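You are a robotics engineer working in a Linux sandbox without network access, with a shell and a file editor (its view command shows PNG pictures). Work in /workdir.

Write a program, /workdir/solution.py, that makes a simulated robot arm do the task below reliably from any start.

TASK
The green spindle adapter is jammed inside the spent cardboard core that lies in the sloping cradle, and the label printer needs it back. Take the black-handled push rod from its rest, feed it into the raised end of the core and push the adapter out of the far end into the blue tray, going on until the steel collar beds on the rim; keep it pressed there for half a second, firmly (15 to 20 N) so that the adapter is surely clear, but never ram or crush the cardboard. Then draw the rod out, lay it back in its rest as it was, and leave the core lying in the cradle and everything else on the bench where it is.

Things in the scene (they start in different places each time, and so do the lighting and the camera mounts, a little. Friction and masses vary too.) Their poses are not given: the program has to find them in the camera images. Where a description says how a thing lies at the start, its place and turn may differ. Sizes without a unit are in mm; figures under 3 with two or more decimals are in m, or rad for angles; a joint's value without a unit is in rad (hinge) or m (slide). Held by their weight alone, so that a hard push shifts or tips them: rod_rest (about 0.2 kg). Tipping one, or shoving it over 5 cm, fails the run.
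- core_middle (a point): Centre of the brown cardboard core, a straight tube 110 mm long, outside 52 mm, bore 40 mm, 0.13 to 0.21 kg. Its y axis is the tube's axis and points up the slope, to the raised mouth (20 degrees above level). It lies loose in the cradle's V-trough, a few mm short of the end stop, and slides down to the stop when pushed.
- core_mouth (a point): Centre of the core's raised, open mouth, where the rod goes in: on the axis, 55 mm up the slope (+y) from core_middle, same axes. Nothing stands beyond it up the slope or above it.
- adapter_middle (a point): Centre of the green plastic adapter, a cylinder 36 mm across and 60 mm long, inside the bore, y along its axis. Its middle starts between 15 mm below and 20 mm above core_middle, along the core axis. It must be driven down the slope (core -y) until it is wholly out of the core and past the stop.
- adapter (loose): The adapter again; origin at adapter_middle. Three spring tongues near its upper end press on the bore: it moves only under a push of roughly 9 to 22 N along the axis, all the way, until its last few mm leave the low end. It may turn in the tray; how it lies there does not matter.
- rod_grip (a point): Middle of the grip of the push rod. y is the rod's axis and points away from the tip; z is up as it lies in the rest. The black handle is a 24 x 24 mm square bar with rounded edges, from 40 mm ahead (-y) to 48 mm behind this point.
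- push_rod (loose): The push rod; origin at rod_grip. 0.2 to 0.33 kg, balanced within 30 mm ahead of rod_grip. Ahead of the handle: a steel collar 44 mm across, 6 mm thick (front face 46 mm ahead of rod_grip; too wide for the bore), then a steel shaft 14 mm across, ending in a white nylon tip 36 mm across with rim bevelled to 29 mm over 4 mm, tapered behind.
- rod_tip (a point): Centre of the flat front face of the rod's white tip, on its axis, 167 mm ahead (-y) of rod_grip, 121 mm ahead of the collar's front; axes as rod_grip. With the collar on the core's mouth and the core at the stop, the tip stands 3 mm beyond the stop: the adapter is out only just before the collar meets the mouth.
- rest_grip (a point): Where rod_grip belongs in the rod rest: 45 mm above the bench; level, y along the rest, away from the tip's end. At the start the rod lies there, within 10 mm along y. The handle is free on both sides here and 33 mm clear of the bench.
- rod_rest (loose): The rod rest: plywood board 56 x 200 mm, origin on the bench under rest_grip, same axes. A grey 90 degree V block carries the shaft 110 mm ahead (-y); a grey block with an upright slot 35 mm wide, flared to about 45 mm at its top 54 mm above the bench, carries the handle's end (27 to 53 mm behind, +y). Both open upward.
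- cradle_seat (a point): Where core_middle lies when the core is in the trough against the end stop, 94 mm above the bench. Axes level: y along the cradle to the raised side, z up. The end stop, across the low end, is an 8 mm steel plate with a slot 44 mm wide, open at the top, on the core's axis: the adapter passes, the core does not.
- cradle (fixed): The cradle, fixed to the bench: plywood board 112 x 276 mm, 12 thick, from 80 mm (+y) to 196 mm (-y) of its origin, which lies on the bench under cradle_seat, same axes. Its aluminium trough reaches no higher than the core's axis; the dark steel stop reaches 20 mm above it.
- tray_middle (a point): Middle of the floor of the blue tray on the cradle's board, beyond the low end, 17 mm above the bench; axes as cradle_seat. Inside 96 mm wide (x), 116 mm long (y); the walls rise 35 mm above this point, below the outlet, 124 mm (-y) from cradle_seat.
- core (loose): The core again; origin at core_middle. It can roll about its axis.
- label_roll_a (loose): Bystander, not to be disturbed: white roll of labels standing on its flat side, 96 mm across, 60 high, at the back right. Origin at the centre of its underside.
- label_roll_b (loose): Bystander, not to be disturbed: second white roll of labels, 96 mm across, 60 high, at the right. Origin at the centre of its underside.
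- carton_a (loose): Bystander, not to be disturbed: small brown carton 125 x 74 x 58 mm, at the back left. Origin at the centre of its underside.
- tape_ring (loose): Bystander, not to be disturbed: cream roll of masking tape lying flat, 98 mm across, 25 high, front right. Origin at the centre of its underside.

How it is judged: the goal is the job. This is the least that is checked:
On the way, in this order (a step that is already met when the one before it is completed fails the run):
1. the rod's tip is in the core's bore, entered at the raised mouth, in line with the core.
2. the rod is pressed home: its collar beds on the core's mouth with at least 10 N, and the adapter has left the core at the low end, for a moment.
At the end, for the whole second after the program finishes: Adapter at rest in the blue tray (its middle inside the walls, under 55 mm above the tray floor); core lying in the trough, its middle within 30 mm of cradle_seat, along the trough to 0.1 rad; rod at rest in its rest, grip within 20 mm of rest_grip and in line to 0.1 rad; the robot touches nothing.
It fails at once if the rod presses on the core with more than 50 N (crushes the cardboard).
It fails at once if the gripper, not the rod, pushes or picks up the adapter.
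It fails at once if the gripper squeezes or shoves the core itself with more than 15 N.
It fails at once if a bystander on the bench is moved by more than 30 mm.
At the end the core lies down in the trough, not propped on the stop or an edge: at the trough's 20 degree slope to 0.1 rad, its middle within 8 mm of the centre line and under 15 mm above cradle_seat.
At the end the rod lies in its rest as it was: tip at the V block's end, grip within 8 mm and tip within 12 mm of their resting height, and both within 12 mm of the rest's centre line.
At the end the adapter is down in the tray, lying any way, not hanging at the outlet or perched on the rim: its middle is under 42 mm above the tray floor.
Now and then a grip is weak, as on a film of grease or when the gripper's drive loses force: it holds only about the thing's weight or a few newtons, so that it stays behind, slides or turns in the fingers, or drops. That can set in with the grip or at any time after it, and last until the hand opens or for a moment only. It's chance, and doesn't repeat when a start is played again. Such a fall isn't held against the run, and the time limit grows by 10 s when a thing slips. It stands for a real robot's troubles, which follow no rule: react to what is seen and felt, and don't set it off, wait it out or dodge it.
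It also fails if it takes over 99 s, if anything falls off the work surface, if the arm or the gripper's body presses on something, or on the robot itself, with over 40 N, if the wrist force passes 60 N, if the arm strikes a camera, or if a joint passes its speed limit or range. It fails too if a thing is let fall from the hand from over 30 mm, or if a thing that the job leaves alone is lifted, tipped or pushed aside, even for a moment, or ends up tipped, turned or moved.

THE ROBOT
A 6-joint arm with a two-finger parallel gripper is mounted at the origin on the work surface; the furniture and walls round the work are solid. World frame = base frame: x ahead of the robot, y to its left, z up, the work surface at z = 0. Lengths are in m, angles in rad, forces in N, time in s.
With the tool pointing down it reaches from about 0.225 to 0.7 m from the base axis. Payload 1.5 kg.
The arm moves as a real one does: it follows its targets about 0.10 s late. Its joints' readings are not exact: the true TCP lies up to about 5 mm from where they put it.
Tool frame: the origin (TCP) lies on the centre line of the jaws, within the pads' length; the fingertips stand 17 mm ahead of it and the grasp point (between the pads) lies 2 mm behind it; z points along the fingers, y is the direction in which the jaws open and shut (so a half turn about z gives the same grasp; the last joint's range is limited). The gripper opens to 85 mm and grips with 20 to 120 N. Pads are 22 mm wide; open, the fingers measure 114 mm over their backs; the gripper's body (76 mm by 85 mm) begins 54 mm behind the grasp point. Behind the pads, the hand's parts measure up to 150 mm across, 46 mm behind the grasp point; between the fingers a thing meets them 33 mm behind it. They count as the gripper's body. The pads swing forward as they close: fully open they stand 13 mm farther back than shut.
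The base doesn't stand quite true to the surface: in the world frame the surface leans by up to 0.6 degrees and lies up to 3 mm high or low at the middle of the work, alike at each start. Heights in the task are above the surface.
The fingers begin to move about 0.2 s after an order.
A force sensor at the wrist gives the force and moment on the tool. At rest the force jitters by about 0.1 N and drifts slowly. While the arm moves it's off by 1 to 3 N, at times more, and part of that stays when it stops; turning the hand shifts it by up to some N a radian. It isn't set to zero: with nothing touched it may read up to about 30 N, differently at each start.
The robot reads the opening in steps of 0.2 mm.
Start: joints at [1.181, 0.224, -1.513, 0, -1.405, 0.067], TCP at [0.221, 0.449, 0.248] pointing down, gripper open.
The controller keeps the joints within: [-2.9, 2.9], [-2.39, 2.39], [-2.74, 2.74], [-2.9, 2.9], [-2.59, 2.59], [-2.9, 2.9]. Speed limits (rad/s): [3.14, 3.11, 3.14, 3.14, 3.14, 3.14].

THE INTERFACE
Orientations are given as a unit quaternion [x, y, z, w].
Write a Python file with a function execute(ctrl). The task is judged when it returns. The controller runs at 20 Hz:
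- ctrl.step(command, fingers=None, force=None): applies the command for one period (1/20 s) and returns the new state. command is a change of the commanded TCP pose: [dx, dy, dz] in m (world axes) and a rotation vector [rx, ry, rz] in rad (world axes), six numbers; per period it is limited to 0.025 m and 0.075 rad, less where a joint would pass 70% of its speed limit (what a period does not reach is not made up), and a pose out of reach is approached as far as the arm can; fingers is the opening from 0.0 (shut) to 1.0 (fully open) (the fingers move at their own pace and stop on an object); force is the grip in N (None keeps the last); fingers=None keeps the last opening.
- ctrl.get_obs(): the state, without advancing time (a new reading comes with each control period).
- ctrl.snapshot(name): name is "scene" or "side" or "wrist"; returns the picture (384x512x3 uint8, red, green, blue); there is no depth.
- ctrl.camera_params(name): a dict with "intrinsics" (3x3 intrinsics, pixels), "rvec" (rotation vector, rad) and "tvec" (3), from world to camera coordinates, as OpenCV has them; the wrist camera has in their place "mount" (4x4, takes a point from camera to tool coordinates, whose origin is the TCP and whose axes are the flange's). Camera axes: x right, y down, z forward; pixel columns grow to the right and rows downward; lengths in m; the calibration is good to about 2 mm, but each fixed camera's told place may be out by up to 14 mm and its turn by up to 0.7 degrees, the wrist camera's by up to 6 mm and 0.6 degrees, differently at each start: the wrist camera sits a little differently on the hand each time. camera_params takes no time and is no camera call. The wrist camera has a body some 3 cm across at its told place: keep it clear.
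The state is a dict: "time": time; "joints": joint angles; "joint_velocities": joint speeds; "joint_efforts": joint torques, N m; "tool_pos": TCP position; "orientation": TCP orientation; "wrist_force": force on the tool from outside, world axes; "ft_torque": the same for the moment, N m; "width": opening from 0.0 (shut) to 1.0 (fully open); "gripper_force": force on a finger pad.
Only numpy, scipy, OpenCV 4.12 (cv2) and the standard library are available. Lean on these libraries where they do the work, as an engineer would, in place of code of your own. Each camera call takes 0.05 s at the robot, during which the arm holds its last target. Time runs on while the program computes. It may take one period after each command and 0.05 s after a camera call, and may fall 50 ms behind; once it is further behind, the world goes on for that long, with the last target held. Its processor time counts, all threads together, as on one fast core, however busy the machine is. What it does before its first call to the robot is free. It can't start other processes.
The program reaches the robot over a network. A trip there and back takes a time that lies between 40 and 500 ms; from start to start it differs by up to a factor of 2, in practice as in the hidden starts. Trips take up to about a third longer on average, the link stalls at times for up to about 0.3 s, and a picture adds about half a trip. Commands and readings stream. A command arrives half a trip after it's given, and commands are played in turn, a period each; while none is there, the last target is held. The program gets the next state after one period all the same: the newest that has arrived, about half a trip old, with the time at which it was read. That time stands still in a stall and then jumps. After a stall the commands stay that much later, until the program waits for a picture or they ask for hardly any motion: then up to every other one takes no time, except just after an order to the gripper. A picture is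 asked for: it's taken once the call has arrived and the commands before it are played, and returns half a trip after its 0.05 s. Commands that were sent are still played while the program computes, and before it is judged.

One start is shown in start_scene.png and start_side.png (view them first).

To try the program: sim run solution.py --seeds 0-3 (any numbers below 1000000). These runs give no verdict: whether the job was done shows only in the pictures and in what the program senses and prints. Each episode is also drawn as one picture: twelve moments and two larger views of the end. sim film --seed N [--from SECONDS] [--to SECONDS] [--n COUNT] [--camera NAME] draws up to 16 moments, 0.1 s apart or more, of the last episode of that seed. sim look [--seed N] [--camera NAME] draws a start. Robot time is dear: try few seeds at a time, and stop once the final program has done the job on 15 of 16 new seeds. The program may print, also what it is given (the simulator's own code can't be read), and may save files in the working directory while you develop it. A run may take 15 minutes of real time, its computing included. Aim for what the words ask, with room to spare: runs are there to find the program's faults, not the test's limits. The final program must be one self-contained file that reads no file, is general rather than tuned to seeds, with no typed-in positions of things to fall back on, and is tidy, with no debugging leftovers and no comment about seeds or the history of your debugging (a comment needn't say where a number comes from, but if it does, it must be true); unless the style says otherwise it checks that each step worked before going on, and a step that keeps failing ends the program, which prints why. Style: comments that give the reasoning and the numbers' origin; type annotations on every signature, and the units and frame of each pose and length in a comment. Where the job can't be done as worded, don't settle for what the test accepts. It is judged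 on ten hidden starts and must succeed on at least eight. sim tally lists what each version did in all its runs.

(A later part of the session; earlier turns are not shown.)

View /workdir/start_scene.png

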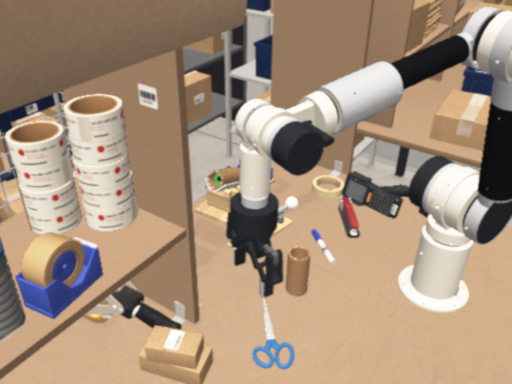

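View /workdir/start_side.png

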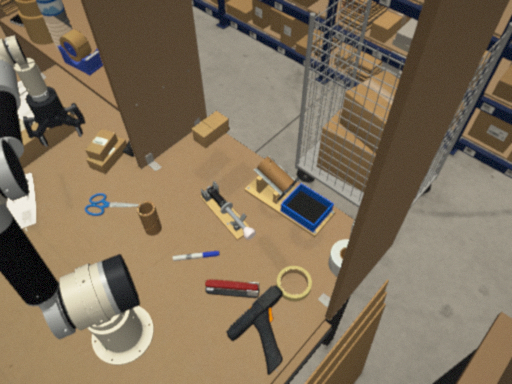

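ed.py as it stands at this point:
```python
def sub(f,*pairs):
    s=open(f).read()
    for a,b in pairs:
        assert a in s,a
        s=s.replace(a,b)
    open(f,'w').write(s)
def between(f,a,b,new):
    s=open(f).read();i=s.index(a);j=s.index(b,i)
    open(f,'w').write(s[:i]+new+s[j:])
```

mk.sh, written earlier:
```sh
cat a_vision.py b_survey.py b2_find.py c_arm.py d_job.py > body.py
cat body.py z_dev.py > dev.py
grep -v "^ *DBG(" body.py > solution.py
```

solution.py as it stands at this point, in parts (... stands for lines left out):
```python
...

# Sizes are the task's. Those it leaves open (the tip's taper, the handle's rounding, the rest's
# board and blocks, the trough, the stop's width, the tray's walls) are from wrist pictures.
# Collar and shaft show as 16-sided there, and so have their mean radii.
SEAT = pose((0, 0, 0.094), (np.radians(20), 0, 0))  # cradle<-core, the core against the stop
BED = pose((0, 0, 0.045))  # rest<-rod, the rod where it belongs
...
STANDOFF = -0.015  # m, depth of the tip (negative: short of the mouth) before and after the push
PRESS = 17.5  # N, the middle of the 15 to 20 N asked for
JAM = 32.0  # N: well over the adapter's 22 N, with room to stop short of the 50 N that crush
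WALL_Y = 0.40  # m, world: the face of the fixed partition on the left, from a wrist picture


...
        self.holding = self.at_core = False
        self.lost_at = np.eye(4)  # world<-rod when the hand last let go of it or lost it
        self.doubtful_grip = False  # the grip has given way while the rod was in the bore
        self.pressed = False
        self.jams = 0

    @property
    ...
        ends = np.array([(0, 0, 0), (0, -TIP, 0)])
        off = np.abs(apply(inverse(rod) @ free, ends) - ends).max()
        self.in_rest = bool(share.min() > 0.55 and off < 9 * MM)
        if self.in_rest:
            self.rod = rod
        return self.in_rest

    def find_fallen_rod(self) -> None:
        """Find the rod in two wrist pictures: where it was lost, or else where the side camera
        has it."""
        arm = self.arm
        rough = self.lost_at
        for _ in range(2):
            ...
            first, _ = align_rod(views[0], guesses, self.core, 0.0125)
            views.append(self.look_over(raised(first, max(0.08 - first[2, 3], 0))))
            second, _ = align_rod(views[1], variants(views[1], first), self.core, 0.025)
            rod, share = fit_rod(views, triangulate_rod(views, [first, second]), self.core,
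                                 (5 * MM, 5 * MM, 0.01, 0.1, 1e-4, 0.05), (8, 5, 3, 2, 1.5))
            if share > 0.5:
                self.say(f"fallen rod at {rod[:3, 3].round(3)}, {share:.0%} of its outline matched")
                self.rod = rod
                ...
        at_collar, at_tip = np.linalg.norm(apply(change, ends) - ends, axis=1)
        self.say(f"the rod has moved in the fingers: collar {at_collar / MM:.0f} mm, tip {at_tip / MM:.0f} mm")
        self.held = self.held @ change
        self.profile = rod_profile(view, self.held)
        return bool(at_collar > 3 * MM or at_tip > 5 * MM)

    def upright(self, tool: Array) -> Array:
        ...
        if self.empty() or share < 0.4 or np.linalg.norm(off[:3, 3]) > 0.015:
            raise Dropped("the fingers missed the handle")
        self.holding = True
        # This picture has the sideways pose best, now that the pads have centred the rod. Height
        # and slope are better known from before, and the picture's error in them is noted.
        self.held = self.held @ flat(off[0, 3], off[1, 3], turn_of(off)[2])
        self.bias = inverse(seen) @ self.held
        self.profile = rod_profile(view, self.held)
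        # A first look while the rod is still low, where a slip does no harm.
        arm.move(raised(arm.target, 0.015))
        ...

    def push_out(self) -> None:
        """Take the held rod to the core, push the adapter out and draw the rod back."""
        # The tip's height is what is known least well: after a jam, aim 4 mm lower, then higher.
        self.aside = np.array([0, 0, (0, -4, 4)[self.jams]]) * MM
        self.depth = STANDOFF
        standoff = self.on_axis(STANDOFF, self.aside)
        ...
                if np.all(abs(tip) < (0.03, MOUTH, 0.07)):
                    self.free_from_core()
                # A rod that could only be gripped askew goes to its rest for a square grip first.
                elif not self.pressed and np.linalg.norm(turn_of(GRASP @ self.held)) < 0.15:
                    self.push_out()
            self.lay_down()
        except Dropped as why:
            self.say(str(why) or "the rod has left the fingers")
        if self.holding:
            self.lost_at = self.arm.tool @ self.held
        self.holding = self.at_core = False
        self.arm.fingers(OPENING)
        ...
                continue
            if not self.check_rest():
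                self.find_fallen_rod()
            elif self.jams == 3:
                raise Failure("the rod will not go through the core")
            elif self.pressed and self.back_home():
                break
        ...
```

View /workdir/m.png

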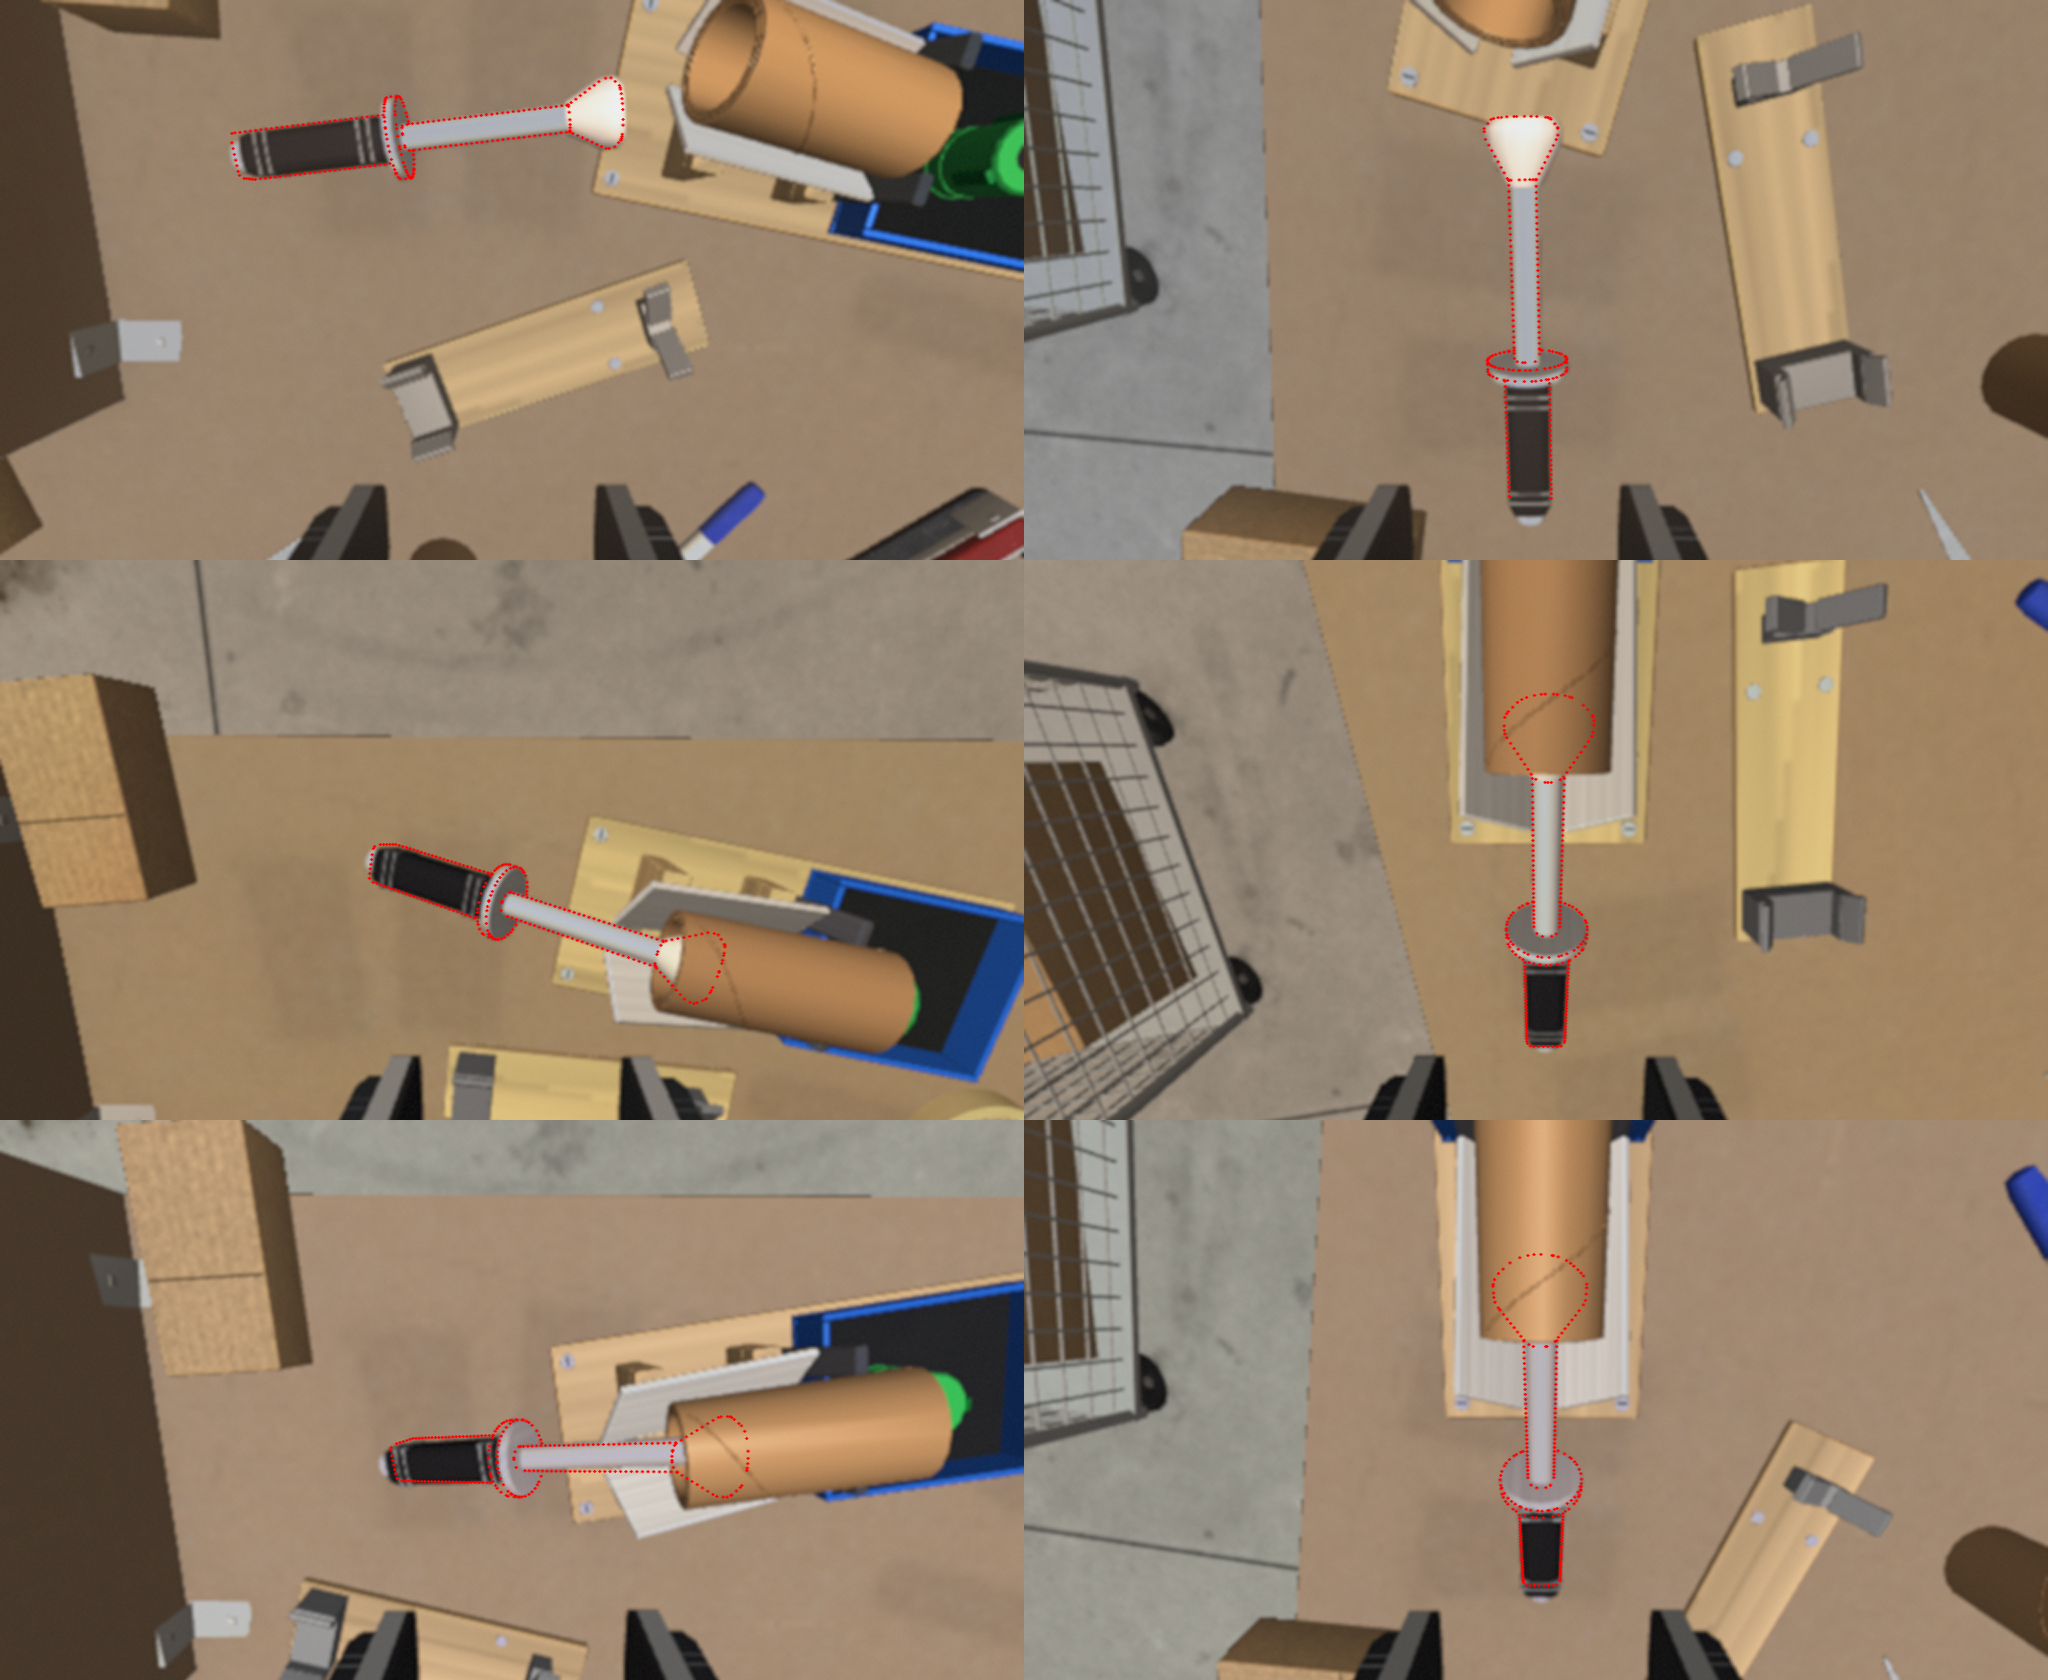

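```bash
cd /workdir; python3 - <<'E'
from ed import *
f='d_job.py'
between(f,"        # This picture has the sideways pose best","        self.profile = rod_profile(view, self.held)\n        # A first",'''        if self.in_rest:
            # This picture has the sideways pose best, now that the pads have centred the rod.
            # Height and slope are better known from the rest, and the picture's error is noted.
            self.held = self.held @ flat(off[0, 3], off[1, 3], turn_of(off)[2])
            self.bias = inverse(seen) @ self.held
        else:
            self.held = seen @ self.bias
''')
sub(f,('''            rod, share = fit_rod(views, triangulate_rod(views, [first, second]), self.core,
                                 (5 * MM, 5 * MM, 0.01, 0.1, 1e-4, 0.05), (8, 5, 3, 2, 1.5))
''','''            guess = triangulate_rod(views, [first, second])
            # Two views from above tell the slope poorly, so the fit starts from three.
            rod, share = max((fit_rod(views, guess @ pose(rotvec=(slope, 0, 0)), self.core,
                                      (5 * MM, 5 * MM, 0.01, 0.1, 1e-4, 0.05), (8, 5, 3, 2, 1.5))
                              for slope in (-0.1, 0, 0.1)), key=lambda result: result[1])
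'''),
('''        self.pressed = False
''','''        self.fell_at_core = False
        self.pressed = False
'''),
('''            self.say(str(why) or "the rod has left the fingers")
''','''            self.say(str(why) or "the rod has left the fingers")
            self.fell_at_core |= self.at_core
'''),
('''        # The tip's height is what is known least well''','''        # A rod that falls with its tip in the bore can lever the core up onto the stop.
        if self.fell_at_core and not core_in_trough(*self.cradle_from_side()):
            self.say("the core is out of its place")
            self.jams = len(AIMS)
            return
        # The tip's height is what is known least well'''),
('''        # The tip's height is what is known least well: after a jam, aim 4 mm lower, then higher.
        self.aside = np.array([0, 0, (0, -4, 4)[self.jams]]) * MM''','''        self.aside = np.array([0, 0, AIMS[self.jams]])'''),
('''WALL_Y = 0.40''','''AIMS = (0.0, -4 * MM, 4 * MM)  # m above the core's axis, try by try: the tip's height is least sure
WALL_Y = 0.40'''),
("elif self.jams == 3:","elif self.jams == len(AIMS):"),
("elif not self.pressed and np.linalg.norm(turn_of(GRASP @ self.held)) < 0.15:","elif not self.pressed and self.jams < len(AIMS) \\\n                        and np.linalg.norm(turn_of(GRASP @ self.held)) < 0.15:"),
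('"the rod will not go through the core"','"the rod is back in its rest, but could not be pushed through the core"'))
sub('a_vision.py',("# Collar and shaft show as 16-sided there, and so have their mean radii.","# The collar looks faceted there, so it and the shaft are modelled 1.4 % thinner than stated."))
E
sh mk.sh; awk 'length>105{print FILENAME": "FNR": "length}' solution.py; wc -l solution.py; sed -n '/^def slide_of_rod/,/^# Moving/p;/^# The job/,$p' solution.py > /tmp/v.txt; head -c 29000 /tmp/v.txt
```

```bash
tail -c +29001 /tmp/v.txt
```

```text
solution.py: 157: 108
solution.py: 307: 109
solution.py: 504: 116
solution.py: 511: 112
solution.py: 523: 109
solution.py: 531: 108
solution.py: 540: 109
solution.py: 591: 110
solution.py: 795: 106
solution.py: 820: 109
solution.py: 830: 106
solution.py: 930: 111
solution.py: 1115: 114
solution.py: 1196: 109
solution.py: 1252: 106
1285 solution.py
def slide_of_rod(view: View, rest: Array) -> float:
    """How far (m) the rod lies along the y axis of its rest (world<-rest) from where it belongs."""
    _, shift, _ = sweep(view, [ROD], [[rest @ BED]], np.outer(np.arange(-30, 31) * MM, rest[:3, 1]))
    return float(shift @ rest[:3, 1])


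def solve_layout(views: Sequence[View], cradle: Array, rest: Array) -> tuple[Array, Array, Array, Array]:
    """Fit all things and the camera's mount to the four survey pictures at once, starting from
    rough level poses world<-cradle and world<-rest. Turning the hand between the pictures is what
    tells an error of the mount from an error of place.

    Returns world<-cradle, world<-rest, world<-rod and tool<-camera.
    """
    middle = pose(np.r_[(cradle[:2, 3] + rest[:2, 3]) / 2, 0])
    sigma = np.r_[
        [4 * MM] * 3, [0.006] * 3,  # 0-5: the mount, told to 6 mm and 0.6 degrees
        5 * MM, 0.015, 0.015,  # 6-8: the bench's height and lean, as the arm's readings have them
        0.02, 0.02, 0.1, 3 * MM,  # 9-12: the cradle, and the core along its trough
        0.02, 0.02, 0.1,  # 13-15: the rest
        3 * MM, 7 * MM, 0.5 * MM, 0.003, 0.02,  # 16-20: the rod's play in the rest
        ([0.5 * MM] * 3 + [0.001] * 3) * len(views)]  # the arm's error, pose by pose

    def things(x: Array) -> list[Array]:
        """world<-thing for cradle, core, rest and rod."""
        bench = middle @ pose((0, 0, x[6]), (x[7], x[8], 0)) @ inverse(middle)
        at_cradle, at_rest = bench @ cradle @ flat(*x[9:12]), bench @ rest @ flat(*x[13:16])
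        return [at_cradle, at_cradle @ SEAT @ pose((0, x[12], 0)),
                at_rest, at_rest @ BED @ pose(x[16:19], (x[19], 0, x[20]))]

    def mount(x: Array) -> Array:
        """tool<-camera."""
        return views[0].mount @ pose(x[:3], x[3:6])

    def tools(x: Array) -> list[Array]:
        """world<-tool for each view."""
        return [v.carrier @ pose(e[:3], e[3:]) for v, e in zip(views, x[21:].reshape(-1, 6))]

    def place(x: Array) -> list[list[Array]]:
        """camera<-thing by view and thing."""
        world, camera = things(x), mount(x)
        return [[eye @ t for t in world] for eye in (inverse(tool @ camera) for tool in tools(x))]

    # The mount's error can exceed the gap between two parallel edges of the trough. So each view
    # is first slid onto the things it was taken of, and only those count in the first rounds.
    models, x = [CRADLE, CORE, REST, ROD], np.zeros(len(sigma))
    subjects = [slice(2, 4), slice(0, 2), slice(0, 2), slice(2, 4)]
    shifts = np.vstack([grid(0.02, 2 * MM) + (0, 0, dz) for dz in (-8 * MM, 0, 8 * MM)])
    use = np.zeros((len(views), len(models)), bool)
    for i, (view, subject) in enumerate(zip(views, subjects)):
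        _, shift, _ = sweep(view, models[subject], [things(x)[subject]], shifts, movers=1)
        x[21 + 6 * i:24 + 6 * i] = -shift @ view.carrier[:3, :3]
        use[i, subject] = True
    x[17] = slide_of_rod(views[-1], pose(shift) @ rest)
    # The mouth can be faint against the bench. Unless all of the core's outline is met in the
    # third view, the fit is tried again from further up and down the slope.
    tries = []
    for along in (0, 4 * MM, -4 * MM):
        start = x + along * np.eye(len(x))[21 + 6 * 2]
        start, _ = fit(views, models, place, sigma, (6, 5, 3), start, use)
        tries.append(fit(views, models, place, sigma, (4, 2.5, 1.5), start))
        if tries[-1][1][2, 1] > 0.92:
            break
    x, share = max(tries, key=lambda result: result[1].sum())
    print(f"survey: outlines matched: core {share[1:3, 1].round(2)}, rod {share[::3, 3].round(2)}")
    if min(share[1:3, 1].min(), share[::3, 3].min()) < 0.55:
        raise Failure("the core and the rod do not fit the wrist pictures")
    # Each thing is taken as the view nearest to its working pose has it, the arm's error included.
    told = [v.carrier @ inverse(tool) for v, tool in zip(views, tools(x))]
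    at_cradle, _, at_rest, at_rod = things(x)
    return told[2] @ at_cradle, told[3] @ at_rest, told[3] @ at_rod, mount(x)


def fit_rod(views: Sequence[View], guess: Array, core: Array, sigma: Sequence[float],
            reaches: Sequence[float]) -> tuple[Array, float]:
    """Refine guess (world<-rod), part of which the core (world<-core) may hide. sigma: its doubt
    along (m) and about (rad) the rod's axes. Returns the pose and the worst view's matched share."""
    eyes = [view.eye for view in views]

    def place(x: Array) -> list[list[Array]]:
        """camera<-rod and camera<-core by view."""
        return [[eye @ guess @ pose(x[:3], x[3:]), eye @ core] for eye in eyes]

    x, share = fit(views, [ROD, CORE[:1]], place, np.array(sigma), reaches,
                   use=np.array([[True, False]] * len(views)))
    return guess @ pose(x[:3], x[3:]), float(share[:, 0].min())


def variants(view: View, rod: Array) -> list[Array]:
    """Poses (world<-rod) that show much as rod does in this view: higher or lower along the line
    of sight, more or less sloping, and turned a little."""
    middle = apply(rod, (0, -0.04, 0))
    sight = middle - (view.carrier @ view.mount)[:3, 3]
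    return [pose(middle + sight * rise / sight[2], (0, 0, turn)) @ pose(rotvec=turn_of(rod))
            @ pose(rotvec=(slope, 0, 0)) @ pose((0, 0.04, 0))
            for rise, slope, turn in product((-0.025, 0, 0.03), (-0.5, -0.3, -0.12, 0.05, 0.25),
                                             np.linspace(-0.12, 0.12, 5))]


def hanging_in(core: Array) -> list[Array]:
    """Poses (world<-rod) of a rod that was lost with its tip in the core (world<-core): its shaft
    then lies on the mouth's lower rim, 13 mm under the axis, and its handle sinks."""
    rim = core @ pose((0, MOUTH, -0.013))
    rods = [rim @ pose(rotvec=(-sag, 0, 0)) @ flat(0, 0, turn) @ pose((0, TIP - depth, 0))
            for sag, turn, depth in product(np.arange(0.1, 1.1, 0.15), (-0.12, 0, 0.12), np.arange(0, 0.125, 0.02))]
    return [rod for rod in rods if rod[2, 3] > 0.015]


def align_rod(view: View, guesses: Sequence[Array], core: Array, half: float) -> tuple[Array, float]:
    """The guess (world<-rod), shifted by up to half (m), that best covers the rod in this one
    picture, and its score. The core (world<-core) may hide part of it."""
    k, shift, score = sweep(view, [ROD, CORE[:1]], [[g, core] for g in guesses], grid(half, 2.5 * MM), movers=1)
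    return pose(shift) @ guesses[k], score


def triangulate_rod(views: Sequence[View], rods: Sequence[Array]) -> Array:
    """world<-rod, from poses that each look right in their own view but lack depth."""
    ends = []
    for end in ((0, 0.04, 0), (0, -0.08, 0)):
        pixels = [v.pixels(apply(v.eye @ rod, end)) for v, rod in zip(views, rods)]
        point = cv2.triangulatePoints(*[v.intrinsics @ v.eye[:3] for v in views], *pixels)[:, 0]
        ends.append(point[:3] / point[3])
    x, y, z = (ends[0] - ends[1]) / np.linalg.norm(ends[0] - ends[1])
    return pose(ends[0], (0, 0, np.arctan2(-x, y))) @ pose(rotvec=(np.arcsin(z), 0, 0)) @ pose((0, -0.04, 0))


def see_held_rod(view: View, expected: Array) -> tuple[Array, float]:
    """tool<-rod as the wrist picture has it, and the share of its outline matched. Between flat
    pads the rod can only slide in their plane and turn about the jaw axis, so that is searched,
    starting from expected (tool<-rod)."""
    view = replace(view, finger_row=HELD_ROW)
    guesses = [view.carrier @ pose(rotvec=(0, slope, 0)) @ expected for slope in np.linspace(-0.8, 0.8, 33)]
    slides = np.array(list(product(np.arange(-20, 56), [0], np.arange(-6, 27, 2)))) * MM
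    k, shift, _ = sweep(view, [HELD_ROD], [[g] for g in guesses], slides @ view.carrier[:3, :3].T)
    guess = view.eye @ pose(shift) @ guesses[k]

    def place(x: Array) -> list[list[Array]]:
        """camera<-rod."""
        return [[guess @ pose(x[:3], (x[3], 0, x[4]))]]

    x, share = fit([view], [HELD_ROD], place, np.array([2 * MM, 5 * MM, 5 * MM, 0.05, 0.01]), (4, 3, 2, 1.5))
    return view.mount @ place(x)[0][0], float(share[0, 0])


def see_rod_in_bore(view: View, expected: Array, core: Array) -> tuple[Array, float]:
    """As see_held_rod, for a rod whose tip is in the core (world<-core). The bore keeps the tip on
    its line, so the rod can only slide along that and sag about the tip. Acting on such a measure
    is safe even if it is wrong: the shaft has 13 mm of room, and the core is not lifted."""
    view = replace(view, finger_row=HELD_ROW)
    tip = pose(apply(view.carrier @ expected, (0, -TIP, 0)), turn_of(core))
    sags = np.arange(-0.03, 0.16, 0.015)
    models, back = [HELD_ROD, CORE[:1]], pose((0, TIP, 0))
    slides = np.arange(-48, 21, 4) * MM  # in coarse steps, as they change what the core hides
    guesses = [tip @ pose((0, slide, 0), (-sag, 0, 0)) for slide, sag in product(slides, sags)]
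    guesses = [g for g in guesses if apply(inverse(core) @ g, (0, STROKE, 0))[1] > MOUTH - 4 * MM]
    k, shift, _ = sweep(view, models, [[g @ back, core] for g in guesses],
                        np.outer(np.linspace(-2, 2, 9) * MM, core[:3, 1]), movers=1)
    guess = view.eye @ pose(shift) @ guesses[k]

    def place(x: Array) -> list[list[Array]]:
        """camera<-rod and camera<-core."""
        return [[guess @ pose((0, x[0], 0), (x[1], 0, x[2])) @ back, view.eye @ core @ pose(x[3:])]]

    x, share = fit([view], models, place, np.array([3 * MM, 0.02, 0.01, MM, 3 * MM, MM]), (4, 3, 2, 1.5))
    return view.mount @ place(x)[0][0], float(share[0, 0])


def rod_profile(view: View, held: Array) -> Array:
    """Brightness steps down the wrist picture along the top of the held rod (tool<-rod), from the
    collar over the handle's pale rings. No background shows there, so it changes only with a slip."""
    column = round(view.pixels(apply(inverse(view.mount) @ held, (0, -0.043, 0.022)))[0])
    strip = view.image[205:300, max(column - 8, 0):column + 9].mean(axis=(1, 2))
    steps = np.diff(np.log(strip + 20))
    return steps / np.linalg.norm(steps)


def adapter_in_tray(view: View, cradle: Array) -> bool:
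    """Whether the side picture shows the green adapter down in the tray (cradle: world<-cradle)."""
    red, green, blue = view.image.transpose(2, 0, 1)
    rows, columns = np.nonzero((green > 1.3 * red + 8) & (green > 1.2 * blue))
    # Where the green pixels' rays cross the height of a lying adapter's middle, 18 mm up. One
    # that hung at the outlet would seem to lie well beyond the tray's wall.
    camera = inverse(cradle) @ view.mount
    rays = np.c_[columns, rows, np.ones(len(rows))] @ np.linalg.inv(view.intrinsics).T @ camera[:3, :3].T
    spots = camera[:3, 3] + rays * ((TRAY[2] + 0.018 - camera[2, 3]) / rays[:, 2:]) - TRAY
    spots = spots[np.linalg.norm(spots, axis=1) < 0.16]
    return len(spots) > 30 and bool(np.all(abs(np.median(spots, axis=0)[:2]) < (0.048, 0.058)))


def core_in_trough(view: View, cradle: Array) -> bool:
    """Whether the side picture shows the core within 15 mm of its seat (cradle: world<-cradle)."""
    _, shift, score = sweep(view, [CORE[:1], CRADLE], [[cradle @ SEAT, cradle]], grid(0.04, 2 * MM), movers=1)
    return bool(score > 0.1 and np.linalg.norm(shift) < 0.015)


# ---------------------------------------------------------------------------------------------
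# Moving
# The job
# ---------------------------------------------------------------------------------------------

# rod<-tool. The grip is 15 mm ahead of rod_grip, in the middle of where the rod may balance; the
# camera is on the tip's side, where it sees collar and shaft. The grasp point is 2 mm behind the TCP.
GRASP = hand_down(0, -0.015, -0.002, -np.pi / 2)
COLLAR = (0, -0.043, 0)  # m, the collar's middle in the rod's frame
OPENING = 0.58  # 49 mm: 12 mm clear on each side of the handle, yet slim beside the cradle
GRIP, LIGHT_GRIP = 100.0, 20.0  # N
STANDOFF = -0.015  # m, depth of the tip (negative: short of the mouth) before and after the push
PRESS = 17.5  # N, the middle of the 15 to 20 N asked for
JAM = 32.0  # N: well over the adapter's 22 N, with room to stop short of the 50 N that crush
AIMS = (0.0, -4 * MM, 4 * MM)  # m above the core's axis, try by try: the tip's height is least sure
WALL_Y = 0.40  # m, world: the face of the fixed partition on the left, from a wrist picture


def in_the_open(x: float, y: float) -> tuple[float, float]:
    """The nearest place (m, world) over which the upright hand can turn freely: within the arm's
    reach, and 0.15 m or more from the partitions at y = 0.40 and y = -0.38."""
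    return float(np.clip(x, 0.28, 0.62)), float(np.clip(y, -0.2, WALL_Y - 0.15))


class Slipped(Exception):
    """The rod is in the fingers, but not fit to go on with: it has to be laid down and retaken."""


class Dropped(Exception):
    """The rod is not in the fingers."""


class Job:
    """The task's steps, and what is known so far."""

    def __init__(self, ctrl: Any) -> None:
        self.arm = Arm(ctrl)
        self.cradle = self.rest = self.rod = np.eye(4)  # world<-thing; the rod where it last lay
        self.home = np.eye(4)  # rest<-rod, as the rod was found
        self.held = np.eye(4)  # tool<-rod
        self.bias = np.eye(4)  # turns a one-picture measure of the held rod into its true pose
        self.profile = np.zeros(0)  # rod_profile when self.held was last measured
        self.depth = 0.0  # m, commanded, of the tip past the mouth of the core at its stop
        self.aside = np.zeros(3)  # m, core axes: how far the rod has given way to the bore
        self.tare = np.zeros(3)  # N, world axes: the wrist's reading with nothing touched
        self.squeeze = GRIP  # N, what the pads should read
        self.in_rest = True  # the rod last lay in its rest
        self.holding = self.at_core = False
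        self.lost_at = np.eye(4)  # world<-rod when the hand last let go of it or lost it
        self.doubtful_grip = False  # the grip has given way while the rod was in the bore
        self.fell_at_core = False
        self.pressed = False
        self.jams = 0

    @property
    def core(self) -> Array:
        """world<-core, the core against its stop."""
        return self.cradle @ SEAT

    def say(self, text: str) -> None:
        """Print progress, with the robot's time."""
        print(f"{self.arm.obs['time']:5.1f} s  {text}")

    # ----- finding things -----

    def survey(self) -> None:
        """Find rod, rest and cradle, and calibrate the wrist camera on them."""
        arm = self.arm
        side = arm.look("side")
        rod, rod_score = spot_rod(side, BED[2, 3])
        cradle, tray_score = spot_cradle(side)
        if min(rod_score, tray_score) < 0.3:
            raise Failure(f"the side camera shows no rod ({rod_score:.2f}) or no tray ({tray_score:.2f})")
        rest = rod @ inverse(BED)
        # The hand starts behind the partition's edge: draw it in to 0.35 m from the base first.
        x, y, z = arm.target[:3, 3]
        bearing = np.arctan2(y, x) - 0.35
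        arm.move(hand_down(0.35 * np.cos(bearing), 0.35 * np.sin(bearing), z, bearing - 0.25),
                 rest @ hand_down(0.01, -0.06, 0.23, 0))
        views = [arm.look()]
        # The side camera's 14 mm and 0.7 degrees come to 35 mm at the bench.
        rest = snap(views[0], [REST, ROD], [np.eye(4), BED], rest, 0.035)
        arm.move(cradle @ hand_down(-0.01, 0.07, 0.215, 0))
        views.append(arm.look())
        cradle = snap(views[1], [CRADLE, CORE], [np.eye(4), SEAT], cradle, 0.035)
        # The last two pictures are taken with the hand turned as it will be for push and grasp.
        arm.move(cradle @ SEAT @ hand_down(0, 0.085, 0.085, -np.pi / 2))
        views.append(arm.look())
        views.append(self.look_over(rest @ BED))
        self.cradle, self.rest, self.rod, arm.mount = solve_layout(views, cradle, rest)
        self.home = inverse(self.rest) @ self.rod
        self.say(f"rod at {self.rod[:3, 3].round(3)}, cradle at {self.cradle[:3, 3].round(3)}")

    def look_over(self, rod: Array) -> View:
        """Picture of a whole rod (world<-rod) from above, the hand turned as for the grasp."""
        x, y, z = apply(rod, (0, -0.055, 0))
        self.arm.step(self.arm.target, OPENING)
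        self.arm.move(hand_down(*in_the_open(x, y), z + 0.135, np.arctan2(rod[1, 0], rod[0, 0]) - np.pi / 2))
        return self.arm.look()

    def check_rest(self) -> bool:
        """Look at the rest, note where it now stands, and tell whether the rod lies in it."""
        view = self.look_over(self.rest @ BED)
        rest = snap(view, [REST], [np.eye(4)], self.rest, 0.03)
        bed = BED @ pose((0, slide_of_rod(view, rest), 0))

        def place(x: Array) -> list[list[Array]]:
            """camera<-rest and camera<-rod. The V, 110 mm ahead, keeps the shaft; the handle has play."""
            at = view.eye @ rest @ flat(*x[:3])
            return [[at, at @ bed @ flat(0, x[3] - 0.11, x[4]) @ pose((0, 0.11, 0))]]

        x, share = fit([view], [REST, ROD], place, np.array([5 * MM, 5 * MM, 0.05, 5 * MM, 0.03]),
                       (8, 5, 3, 2, 1.5))
        rest, rod = (inverse(view.eye) @ t for t in place(x)[0])
        if share[0, 0] > 0.5:
            self.rest = rest
        # Set free in height and slope, a rod perched on a block would leave its bed by some 20 mm;
        # one picture tells height to about 5 mm.
        free, _ = fit_rod([view], rod, self.core, (3 * MM, 3 * MM, 0.01, 0.1, 1e-4, 0.03), (5, 3, 2))
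        ends = np.array([(0, 0, 0), (0, -TIP, 0)])
        off = np.abs(apply(inverse(rod) @ free, ends) - ends).max()
        self.in_rest = bool(share.min() > 0.55 and off < 9 * MM)
        if self.in_rest:
            self.rod = rod
        return self.in_rest

    def find_fallen_rod(self) -> None:
        """Find the rod in two wrist pictures: where it was lost, or else where the side camera
        has it."""
        arm = self.arm
        rough = self.lost_at
        for _ in range(2):
            x, y, _ = apply(rough, (0, -0.04, 0))
            arm.move(hand_down(*in_the_open(x, y), 0.27, 0))
            views = [arm.look()]
            guesses = variants(views[0], spot_rod(views[0], 0.04)[0]) + hanging_in(self.core)
            first, _ = align_rod(views[0], guesses, self.core, 0.0125)
            views.append(self.look_over(raised(first, max(0.08 - first[2, 3], 0))))
            second, _ = align_rod(views[1], variants(views[1], first), self.core, 0.025)
            guess = triangulate_rod(views, [first, second])
            # Two views from above tell the slope poorly, so the fit starts from three.
            rod, share = max((fit_rod(views, guess @ pose(rotvec=(slope, 0, 0)), self.core,
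                                      (5 * MM, 5 * MM, 0.01, 0.1, 1e-4, 0.05), (8, 5, 3, 2, 1.5))
                              for slope in (-0.1, 0, 0.1)), key=lambda result: result[1])
            if share > 0.5:
                self.say(f"fallen rod at {rod[:3, 3].round(3)}, {share:.0%} of its outline matched")
                self.rod = rod
                return
            arm.move(raised(arm.target, max(0.27 - arm.target[2, 3], 0)))  # out of the side camera's way
            rough, _ = spot_rod(arm.look("side"), 0.04)
        raise Failure("the rod is lost: the cameras cannot find it")

    def cradle_from_side(self) -> tuple[View, Array]:
        """A side picture, and world<-cradle as that camera has it, its own error included."""
        view = self.arm.look("side")
        return view, snap(view, [CRADLE], [np.eye(4)], self.cradle, 0.035)

    # ----- holding the rod -----

    def empty(self) -> bool:
        """Whether the fingers have shut past the 24 mm handle."""
        return self.arm.gap < 0.017

    def weak(self) -> bool:
        """Whether the pads squeeze with much less than they should."""
        return self.arm.obs["gripper_force"] < 0.75 * self.squeeze

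    def touching(self, limit: float) -> bool:
        """Whether the wrist force is over limit (N). In motion it is off by a few N."""
        return bool(np.linalg.norm(self.arm.force - self.tare) > limit)

    def carry(self, *goals: Array) -> None:
        """Move the held rod through goals (world<-tool), minding loss of it and collisions."""
        if self.arm.move(*goals, speed=0.18, stop=lambda: self.empty() or self.touching(15)):
            return
        if self.empty():
            raise Dropped
        self.arm.move(self.arm.tool)
        self.arm.move(raised(self.arm.target, 0.03))
        raise Slipped("the rod met something on its way")

    def has_slipped(self, in_bore: bool = False) -> bool:
        """Look at the rod in the fingers and note any move. True if it is too large to go on with."""
        view = self.arm.look()
        if self.empty():
            raise Dropped
        same = rod_profile(view, self.held) @ self.profile
        if same > 0.6:  # shifted by a pixel, under 2 mm at the tip, the profile scores 0.7
            return False
        if in_bore:
            seen, share = see_rod_in_bore(view, self.held, self.core)
        else:
            seen, share = see_held_rod(view, self.held)
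            seen = seen @ self.bias
        if share < 0.45:
            if self.arm.obs["gripper_force"] < 1:
                raise Dropped
            if in_bore:  # no pushing on blind: the fingers themselves might meet the core
                self.draw_back(STANDOFF)
                raise Slipped("the rod has moved in the fingers and is hard to make out")
            self.say("the rod has moved in the fingers and is hard to make out")
            return True
        change = inverse(self.held) @ seen
        if in_bore and np.linalg.norm(turn_of(change)) < 0.035:
            change = pose((0, change[1, 3], 0))  # so small a sag is within the picture's error
        ends = np.array([COLLAR, (0, -TIP, 0)])
        at_collar, at_tip = np.linalg.norm(apply(change, ends) - ends, axis=1)
        self.say(f"the rod has moved in the fingers: collar {at_collar / MM:.0f} mm, tip {at_tip / MM:.0f} mm")
        self.held = self.held @ change
        self.profile = rod_profile(view, self.held)
        return bool(at_collar > 3 * MM or at_tip > 5 * MM)

    def upright(self, tool: Array) -> Array:
        """world<-tool, turned about the jaw axis as little as will do for it to lean by 0.6 rad at
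        most, and for the wrist (0.3 m up the tool, its housing 0.11 m to the left) to keep 20 mm
        off the partition."""
        for turn in sorted(np.linspace(-1.2, 1.2, 121), key=abs):
            option = tool @ pose(rotvec=(0, turn, 0))
            if -option[2, 2] > np.cos(0.6) and apply(option, (0, 0, -0.3))[1] < WALL_Y - 0.11 - 0.02:
                return option
        raise Failure("the rod is too near the partition for the hand")

    def pick_up(self) -> None:
        """Grasp the rod where it lies and lift it a little, making sure that it comes along."""
        arm = self.arm
        grasp = self.upright(self.rod @ GRASP)
        # On the bare bench the handle lies too low for the fingertips, 17 mm ahead of the TCP.
        grasp = raised(grasp, max(0.0, 0.023 - (inverse(self.rest) @ grasp)[2, 3]))
        self.tare = arm.hold(2)
        if not arm.move(grasp @ pose((0, 0, -0.035)), stop=lambda: self.touching(12)) \
                or not arm.move(grasp, speed=0.04, stop=lambda: self.touching(10)):
            arm.move(raised(arm.tool, MM))
            if np.linalg.norm(arm.target[:3, 3] - grasp[:3, 3]) > 0.012:
                raise Dropped("the fingers met something on their way down")
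        # The pads swing forward as they squeeze and would press the rod down with 20 N, so the
        # full grip waits until it is off its bed.
        self.squeeze = LIGHT_GRIP
        arm.fingers(0.0, LIGHT_GRIP)
        view = arm.look()
        if self.weak() and not self.empty():
            self.say("the grip feels weak: taking it again")
            arm.fingers(OPENING)
            arm.fingers(0.0, LIGHT_GRIP)
            view = arm.look()
        self.held = inverse(view.carrier) @ self.rod
        seen, share = see_held_rod(view, self.held)
        off = inverse(self.held) @ seen
        if self.empty() or share < 0.4 or np.linalg.norm(off[:3, 3]) > 0.015:
            raise Dropped("the fingers missed the handle")
        self.holding = True
        if self.in_rest:
            # This picture has the sideways pose best, now that the pads have centred the rod.
            # Height and slope are better known from the rest, and the picture's error is noted.
            self.held = self.held @ flat(off[0, 3], off[1, 3], turn_of(off)[2])
            self.bias = inverse(seen) @ self.held
        else:
            self.held = seen @ self.bias
        self.profile = rod_profile(view, self.held)
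        # A first look while the rod is still low, where a slip does no harm.
        arm.move(raised(arm.target, 0.015))
        self.squeeze = GRIP
        arm.step(arm.target, force=GRIP)
        arm.hold(2)
        if self.has_slipped() or self.weak():
            raise Slipped("the grip does not hold")
        self.say("rod in hand")

    def clear_of_things(self) -> Array:
        """world<-tool straight above the present target, high enough to move sideways: from the
        rest, the collar must pass the 54 mm block; from elsewhere, the 138 mm top of the core."""
        height = self.rest[2, 3] + (0.11 if self.in_rest else 0.185)
        return raised(self.arm.target, max(0.0, height - self.arm.target[2, 3]))

    def above_bed(self) -> tuple[Array, Array]:
        """world<-tool with the rod half a millimetre above its bed, and higher up, where even a
        drooping tip or handle clears the blocks."""
        bed = self.rest @ self.home
        goal = self.upright(raised(bed, 0.5 * MM) @ inverse(self.held))
        lowest = apply(goal @ self.held, [(0, -TIP, 0), (0, 0.048, 0)])[:, 2].min()
        return goal, raised(goal, 0.06 + max(0.0, bed[2, 3] - lowest))

    def lay_down(self) -> None:
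        """Lay the held rod in its rest, and let go."""
        arm = self.arm
        goal, hover = self.above_bed()
        if self.at_core or not self.in_rest or np.linalg.norm(arm.target[:2, 3] - goal[:2, 3]) > 0.03:
            via = [self.gate()] if self.at_core else [self.clear_of_things()]
            if not self.at_core:
                via.append(raised(hover, max(0.0, via[0][2, 3] - hover[2, 3])))
            self.at_core = False
            self.carry(*via, hover)
            if self.has_slipped():
                self.carry(self.above_bed()[1])
            goal, _ = self.above_bed()
        if abs((goal @ self.held)[2, 1]) > 0.04:
            # The hand does not lean far enough to level the rod: let the blocks turn it instead.
            arm.step(arm.target, force=LIGHT_GRIP)
        self.tare = arm.hold(2)
        legs = [raised(goal, 0.008), goal] if arm.target[2, 3] > goal[2, 3] + 0.02 else [goal]
        arm.move(*legs, speed=0.05, stop=lambda: self.empty() or self.touching(12))
        arm.settle()
        if self.empty():
            raise Dropped
        if arm.tool[2, 3] - goal[2, 3] > 0.022:
            arm.move(raised(arm.tool, 0.04))
            self.in_rest = False
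            raise Slipped("the rod will not go down into its rest")
        self.say("rod laid down")

    # ----- the push -----

    def on_axis(self, depth: float, aside: Sequence[float]) -> Array:
        """world<-tool that has the rod along the core's axis, its tip depth (m) past the mouth,
        and shifted by aside (m, core axes)."""
        return self.core @ pose(np.add(aside, (0, MOUTH + TIP - depth, 0))) @ inverse(self.held)

    def gate(self) -> Array:
        """world<-tool beside the standoff, on the rest's side. Going by way of it keeps the rod
        low, and yet clear of the core when the rest stands alongside the cradle."""
        side = (inverse(self.cradle) @ self.rest)[0, 3]
        return self.upright(self.on_axis(STANDOFF, (np.sign(side) * max(0.8 * abs(side), 0.09), 0, 0)))

    def depth_at(self, tool: Array) -> float:
        """Depth (m) of the tip past the mouth, for world<-tool."""
        return MOUTH - apply(inverse(self.core) @ tool @ self.held, (0, -TIP, 0))[1]

    def reached(self) -> float:
        """Depth (m) of the tip by the arm's readings; under load it trails the commanded one."""
        return self.depth_at(self.arm.tool)

    def load(self) -> Array:
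        """Force on the rod (N, core axes); y is positive when it pushes."""
        return self.core[:3, :3].T @ (self.arm.force - self.tare)

    def advance(self, speed: float, bear: float = 1.5) -> None:
        """One period along the axis at speed (m/s, positive inward), giving way to side loads
        over bear (N), which by default is the sensor's error."""
        side = self.load() * [1, 0, 1]
        # Each N more shifts the rod by 1 mm/s; the bore's 2 mm of play keeps so slow a loop calm.
```

```text
  excess = np.clip(side - np.clip(side, -bear, bear), -3, 3)
        self.aside = np.clip(self.aside + excess * MM * PERIOD, -7 * MM, 7 * MM)
        self.depth += speed * PERIOD
        before = self.arm.obs["time"]
        self.arm.step(self.on_axis(self.depth, self.aside))
        for _ in range(20):  # do not push on blind while the link stalls
            if self.arm.obs["time"] > before:
                break
            self.arm.hold(1)
        if self.empty():
            raise Dropped

    def feed(self, depth: float, speed: float) -> bool:
        """Push until the tip has reached depth (m), at speed (m/s). False if it jams."""
        while self.reached() < depth:
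            if self.load()[1] > JAM or self.depth - self.reached() > 0.025:
                return False
            self.advance(speed)
        return True

    def check_in_bore(self) -> bool:
        """Look for a slip with the rod in the bore, and bring it back onto the axis after one."""
        before = self.held
        slipped = self.has_slipped(in_bore=True)
        if self.held is not before:
            self.depth = self.depth_at(self.arm.target)
            self.arm.move(self.on_axis(self.depth, self.aside), speed=0.02)
        self.doubtful_grip |= slipped or self.weak()
        return slipped or self.weak()

    def slack(self) -> float:
        """How far (m) the rod could slide back before its collar, 40 mm ahead of rod_grip, meets
        the 22 mm wide pads."""
        return inverse(self.held)[1, 3] + 0.040 - 0.011

    def press(self) -> bool:
        """Press on until 15 to 20 N have stood for half a second. False if they never do."""
        steady: list[tuple[float, float]] = []  # time and force while the force is in its band
        start = self.arm.obs["time"]
        deepest = STROKE + self.slack() + 0.008
        while not steady or steady[-1][0] - steady[0][0] < 0.5:
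            now, force = self.arm.obs["time"], self.load()[1]
            if now - start > 15 or self.reached() > deepest:
                return False
            # The band is narrower than asked for, which leaves 1.3 N to the sensor's error.
            steady = steady + [(now, force)] if abs(force - PRESS) < 1.2 else []
            # The arm yields about 3 N a mm, so this closes in with a time constant of 0.8 s:
            # slow enough for the link's delay not to cause overshoot.
            speed = np.clip(0.4 * (PRESS - force), -3.5, 3.5) * MM
            sliding = force < 8 and STROKE + 2 * MM < self.reached() < deepest - 0.012
            # Side loads of some 3 N are now friction at the collar, and no sign of misalignment.
            self.advance(8 * MM if sliding else speed, bear=5)
        forces = [force for _, force in steady]
        self.say(f"pressed with {min(forces):.1f} to {max(forces):.1f} N for 0.5 s, {self.reached() / MM:.1f} mm "
                 f"deep; the rod gave way by {(self.aside[::2] / MM).round(1)} mm")
        return True

    def bed_collar(self) -> bool:
        """From anywhere in the bore, push the rod home and press it there. False if it jams."""
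        # The adapter can resist as hard as the final press, so force alone cannot tell the two
        # apart. It comes free 11 mm before the collar beds; only past that does force count.
        if not (self.feed(0.1, (20 if self.pressed else 12) * MM)
                and self.feed(STROKE - 0.008, 6 * MM) and self.press()):
            return False
        # With the collar on the mouth, any depth beyond the stroke is a slide in the fingers.
        slide = self.reached() - STROKE
        if slide > 3 * MM:
            self.held = self.held @ pose((0, slide, 0))
            self.depth -= slide
            self.doubtful_grip = True
        # Under the press a weak grip slides until the pads meet the collar. Clamped between pads
        # and core, the rod can be gripped afresh: open to 33 mm, the pads still overlap the collar.
        self.squeeze = GRIP
        if (self.doubtful_grip or self.weak()) and self.slack() < 4 * MM:
            for _ in range(3):
                self.say("renewing the grip")
                self.arm.fingers(0.39)
                self.arm.fingers(0.0, GRIP)
                if not self.weak():
                    break
        # A grip that is fresh, or that has borne the press, is good enough to draw the rod out.
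        self.doubtful_grip, self.squeeze = False, min(GRIP, self.arm.obs["gripper_force"])
        return True

    def draw_back(self, depth: float, wary: bool = False) -> None:
        """Pull the tip back to depth (m); slowly until its taper is in the bore's low end again.
        wary: halt early if the grip weakens while the tip is well inside and the collar in sight."""
        while self.depth > depth and not (wary and 0.02 < self.depth < 0.095 and self.weak()):
            if self.load()[1] < -15:
                raise Failure("the rod is stuck in the core")
            self.advance(-0.025 if self.depth > 0.1 else -0.045)

    def draw_out_once(self) -> bool:
        """Draw back in stages shorter than the 63 mm of handle behind the pads' middle, so that a
        rod that stays behind is seen in time. False if it has to be pushed home again."""
        # A tip that rubs the top of the bore could drag the core along; rubbing the bottom only
        # presses the core into its trough. So the rod comes out 1 mm low.
        self.aside = self.aside - (0, 0, MM)
        for stage in (0.09, 0.05, 0.02):
            self.draw_back(stage, wary=True)
            if self.check_in_bore():
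                return False
            if stage == 0.09 and not adapter_in_tray(*self.cradle_from_side()):
                # The adapter may have borne the press, the rod having slid back in the fingers.
                self.say("the adapter is not seen in the tray")
                return False
            if stage == 0.02 and not core_in_trough(*self.cradle_from_side()):
                self.say("the core seems to have come along with the rod")
                self.aside = self.aside - (0, 0, MM)
                return False
        return True

    def withdraw(self) -> None:
        """Draw the rod out of the core. Pushing it home again is the cure for whatever goes wrong
        on the way: it finishes the push, reseats the core and allows a fresh grip."""
        for _ in range(2 if self.pressed else 0):
            if self.draw_out_once() or not self.bed_collar():
                break
        self.draw_back(STANDOFF)
        if self.has_slipped() and self.reached() > STANDOFF / 2:  # it lags: the tip is not clear yet
            self.depth = self.depth_at(self.arm.target)
            self.arm.move(self.on_axis(self.depth, self.aside), speed=0.03)
            self.draw_back(STANDOFF)

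    def push_out(self) -> None:
        """Take the held rod to the core, push the adapter out and draw the rod back."""
        # A rod that falls with its tip in the bore can lever the core up onto the stop.
        if self.fell_at_core and not core_in_trough(*self.cradle_from_side()):
            self.say("the core is out of its place")
            self.jams = len(AIMS)
            return
        self.aside = np.array([0, 0, AIMS[self.jams]])
        self.depth = STANDOFF
        standoff = self.on_axis(STANDOFF, self.aside)
        self.carry(self.clear_of_things(), self.gate() if self.in_rest else raised(standoff, 0.06), standoff)
        self.at_core = True
        if self.has_slipped() or self.weak():
            raise Slipped("the grip gave way on the way to the core")
        if np.abs(self.on_axis(STANDOFF, self.aside) - standoff).max() > 1e-6:
            self.carry(self.on_axis(STANDOFF, self.aside))
            self.arm.settle()
        self.tare = self.arm.hold(6)
        # Slowly through the mouth, where the tip could meet the rim.
        if self.feed(-0.007, 15 * MM) and self.feed(0.01, 6 * MM) and self.feed(0.085, 12 * MM):
            self.check_in_bore()
            self.pressed = self.bed_collar()
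        if not self.pressed:
            self.jams += 1
            self.say(f"the rod jams in the core, {self.reached() / MM:.0f} mm deep")
        self.withdraw()

    def free_from_core(self) -> None:
        """Raise a rod that was picked up hanging in the core into line with it, and draw it out."""
        tip = apply(self.rod, (0, -TIP, 0))
        self.depth = min(np.linalg.norm(tip - apply(self.core, (0, MOUTH, 0))), 0.09)
        self.aside = np.zeros(3)
        self.arm.move(self.on_axis(self.depth, self.aside), speed=0.06)
        self.arm.settle()
        self.tare = self.arm.hold(4)
        self.at_core = True
        self.draw_back(STANDOFF)

    # ----- the whole -----

    def handle_rod(self) -> None:
        """From wherever the rod is, do what is left to do with it, and end with it let go."""
        try:
            if not self.holding:
                self.pick_up()
                tip = apply(inverse(self.core) @ self.rod, (0, -TIP, 0))
                if np.all(abs(tip) < (0.03, MOUTH, 0.07)):
                    self.free_from_core()
                # A rod that could only be gripped askew goes to its rest for a square grip first.
                elif not self.pressed and self.jams < len(AIMS) \
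                        and np.linalg.norm(turn_of(GRASP @ self.held)) < 0.15:
                    self.push_out()
            self.lay_down()
        except Dropped as why:
            self.say(str(why) or "the rod has left the fingers")
            self.fell_at_core |= self.at_core
        if self.holding:
            self.lost_at = self.arm.tool @ self.held
        self.holding = self.at_core = False
        self.arm.fingers(OPENING)
        self.arm.move(raised(self.arm.target, 0.05))

    def back_home(self) -> bool:
        """Whether the rod in its rest lies as it was found. One that has dropped in further along
        is laid again, unless the 15 s that takes would overrun the 99 s."""
        along = (inverse(self.rest) @ self.rod)[1, 3]
        return abs(along - self.home[1, 3]) < 6 * MM or (self.arm.obs["time"] > 82 and abs(along) < 0.018)

    def run(self) -> None:
        """Do the job. After a slip the rod goes back to its rest to be gripped afresh, and after
        a drop it is looked for; the work then goes on from where it stood."""
        self.survey()
        for _ in range(8):
            try:
                self.handle_rod()
            except Slipped as why:
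                self.say(str(why))
                continue
            if not self.check_rest():
                self.find_fallen_rod()
            elif self.jams == len(AIMS):
                raise Failure("the rod is back in its rest, but could not be pushed through the core")
            elif self.pressed and self.back_home():
                break
        else:
            raise Failure("the rod keeps slipping")
        view, cradle = self.cradle_from_side()
        if not adapter_in_tray(view, cradle):
            raise Failure("the rod is back in its rest, but the adapter is not seen in the tray")
        if not core_in_trough(view, cradle):
            raise Failure("the rod is back in its rest, but the core is not seen in its trough")
        self.say("done: adapter in the tray, core in the cradle, rod in its rest")


def execute(ctrl: Any) -> None:
    """Entry point."""
    try:
        Job(ctrl).run()
    except Failure as why:
        print(f"stopped: {why}")
```

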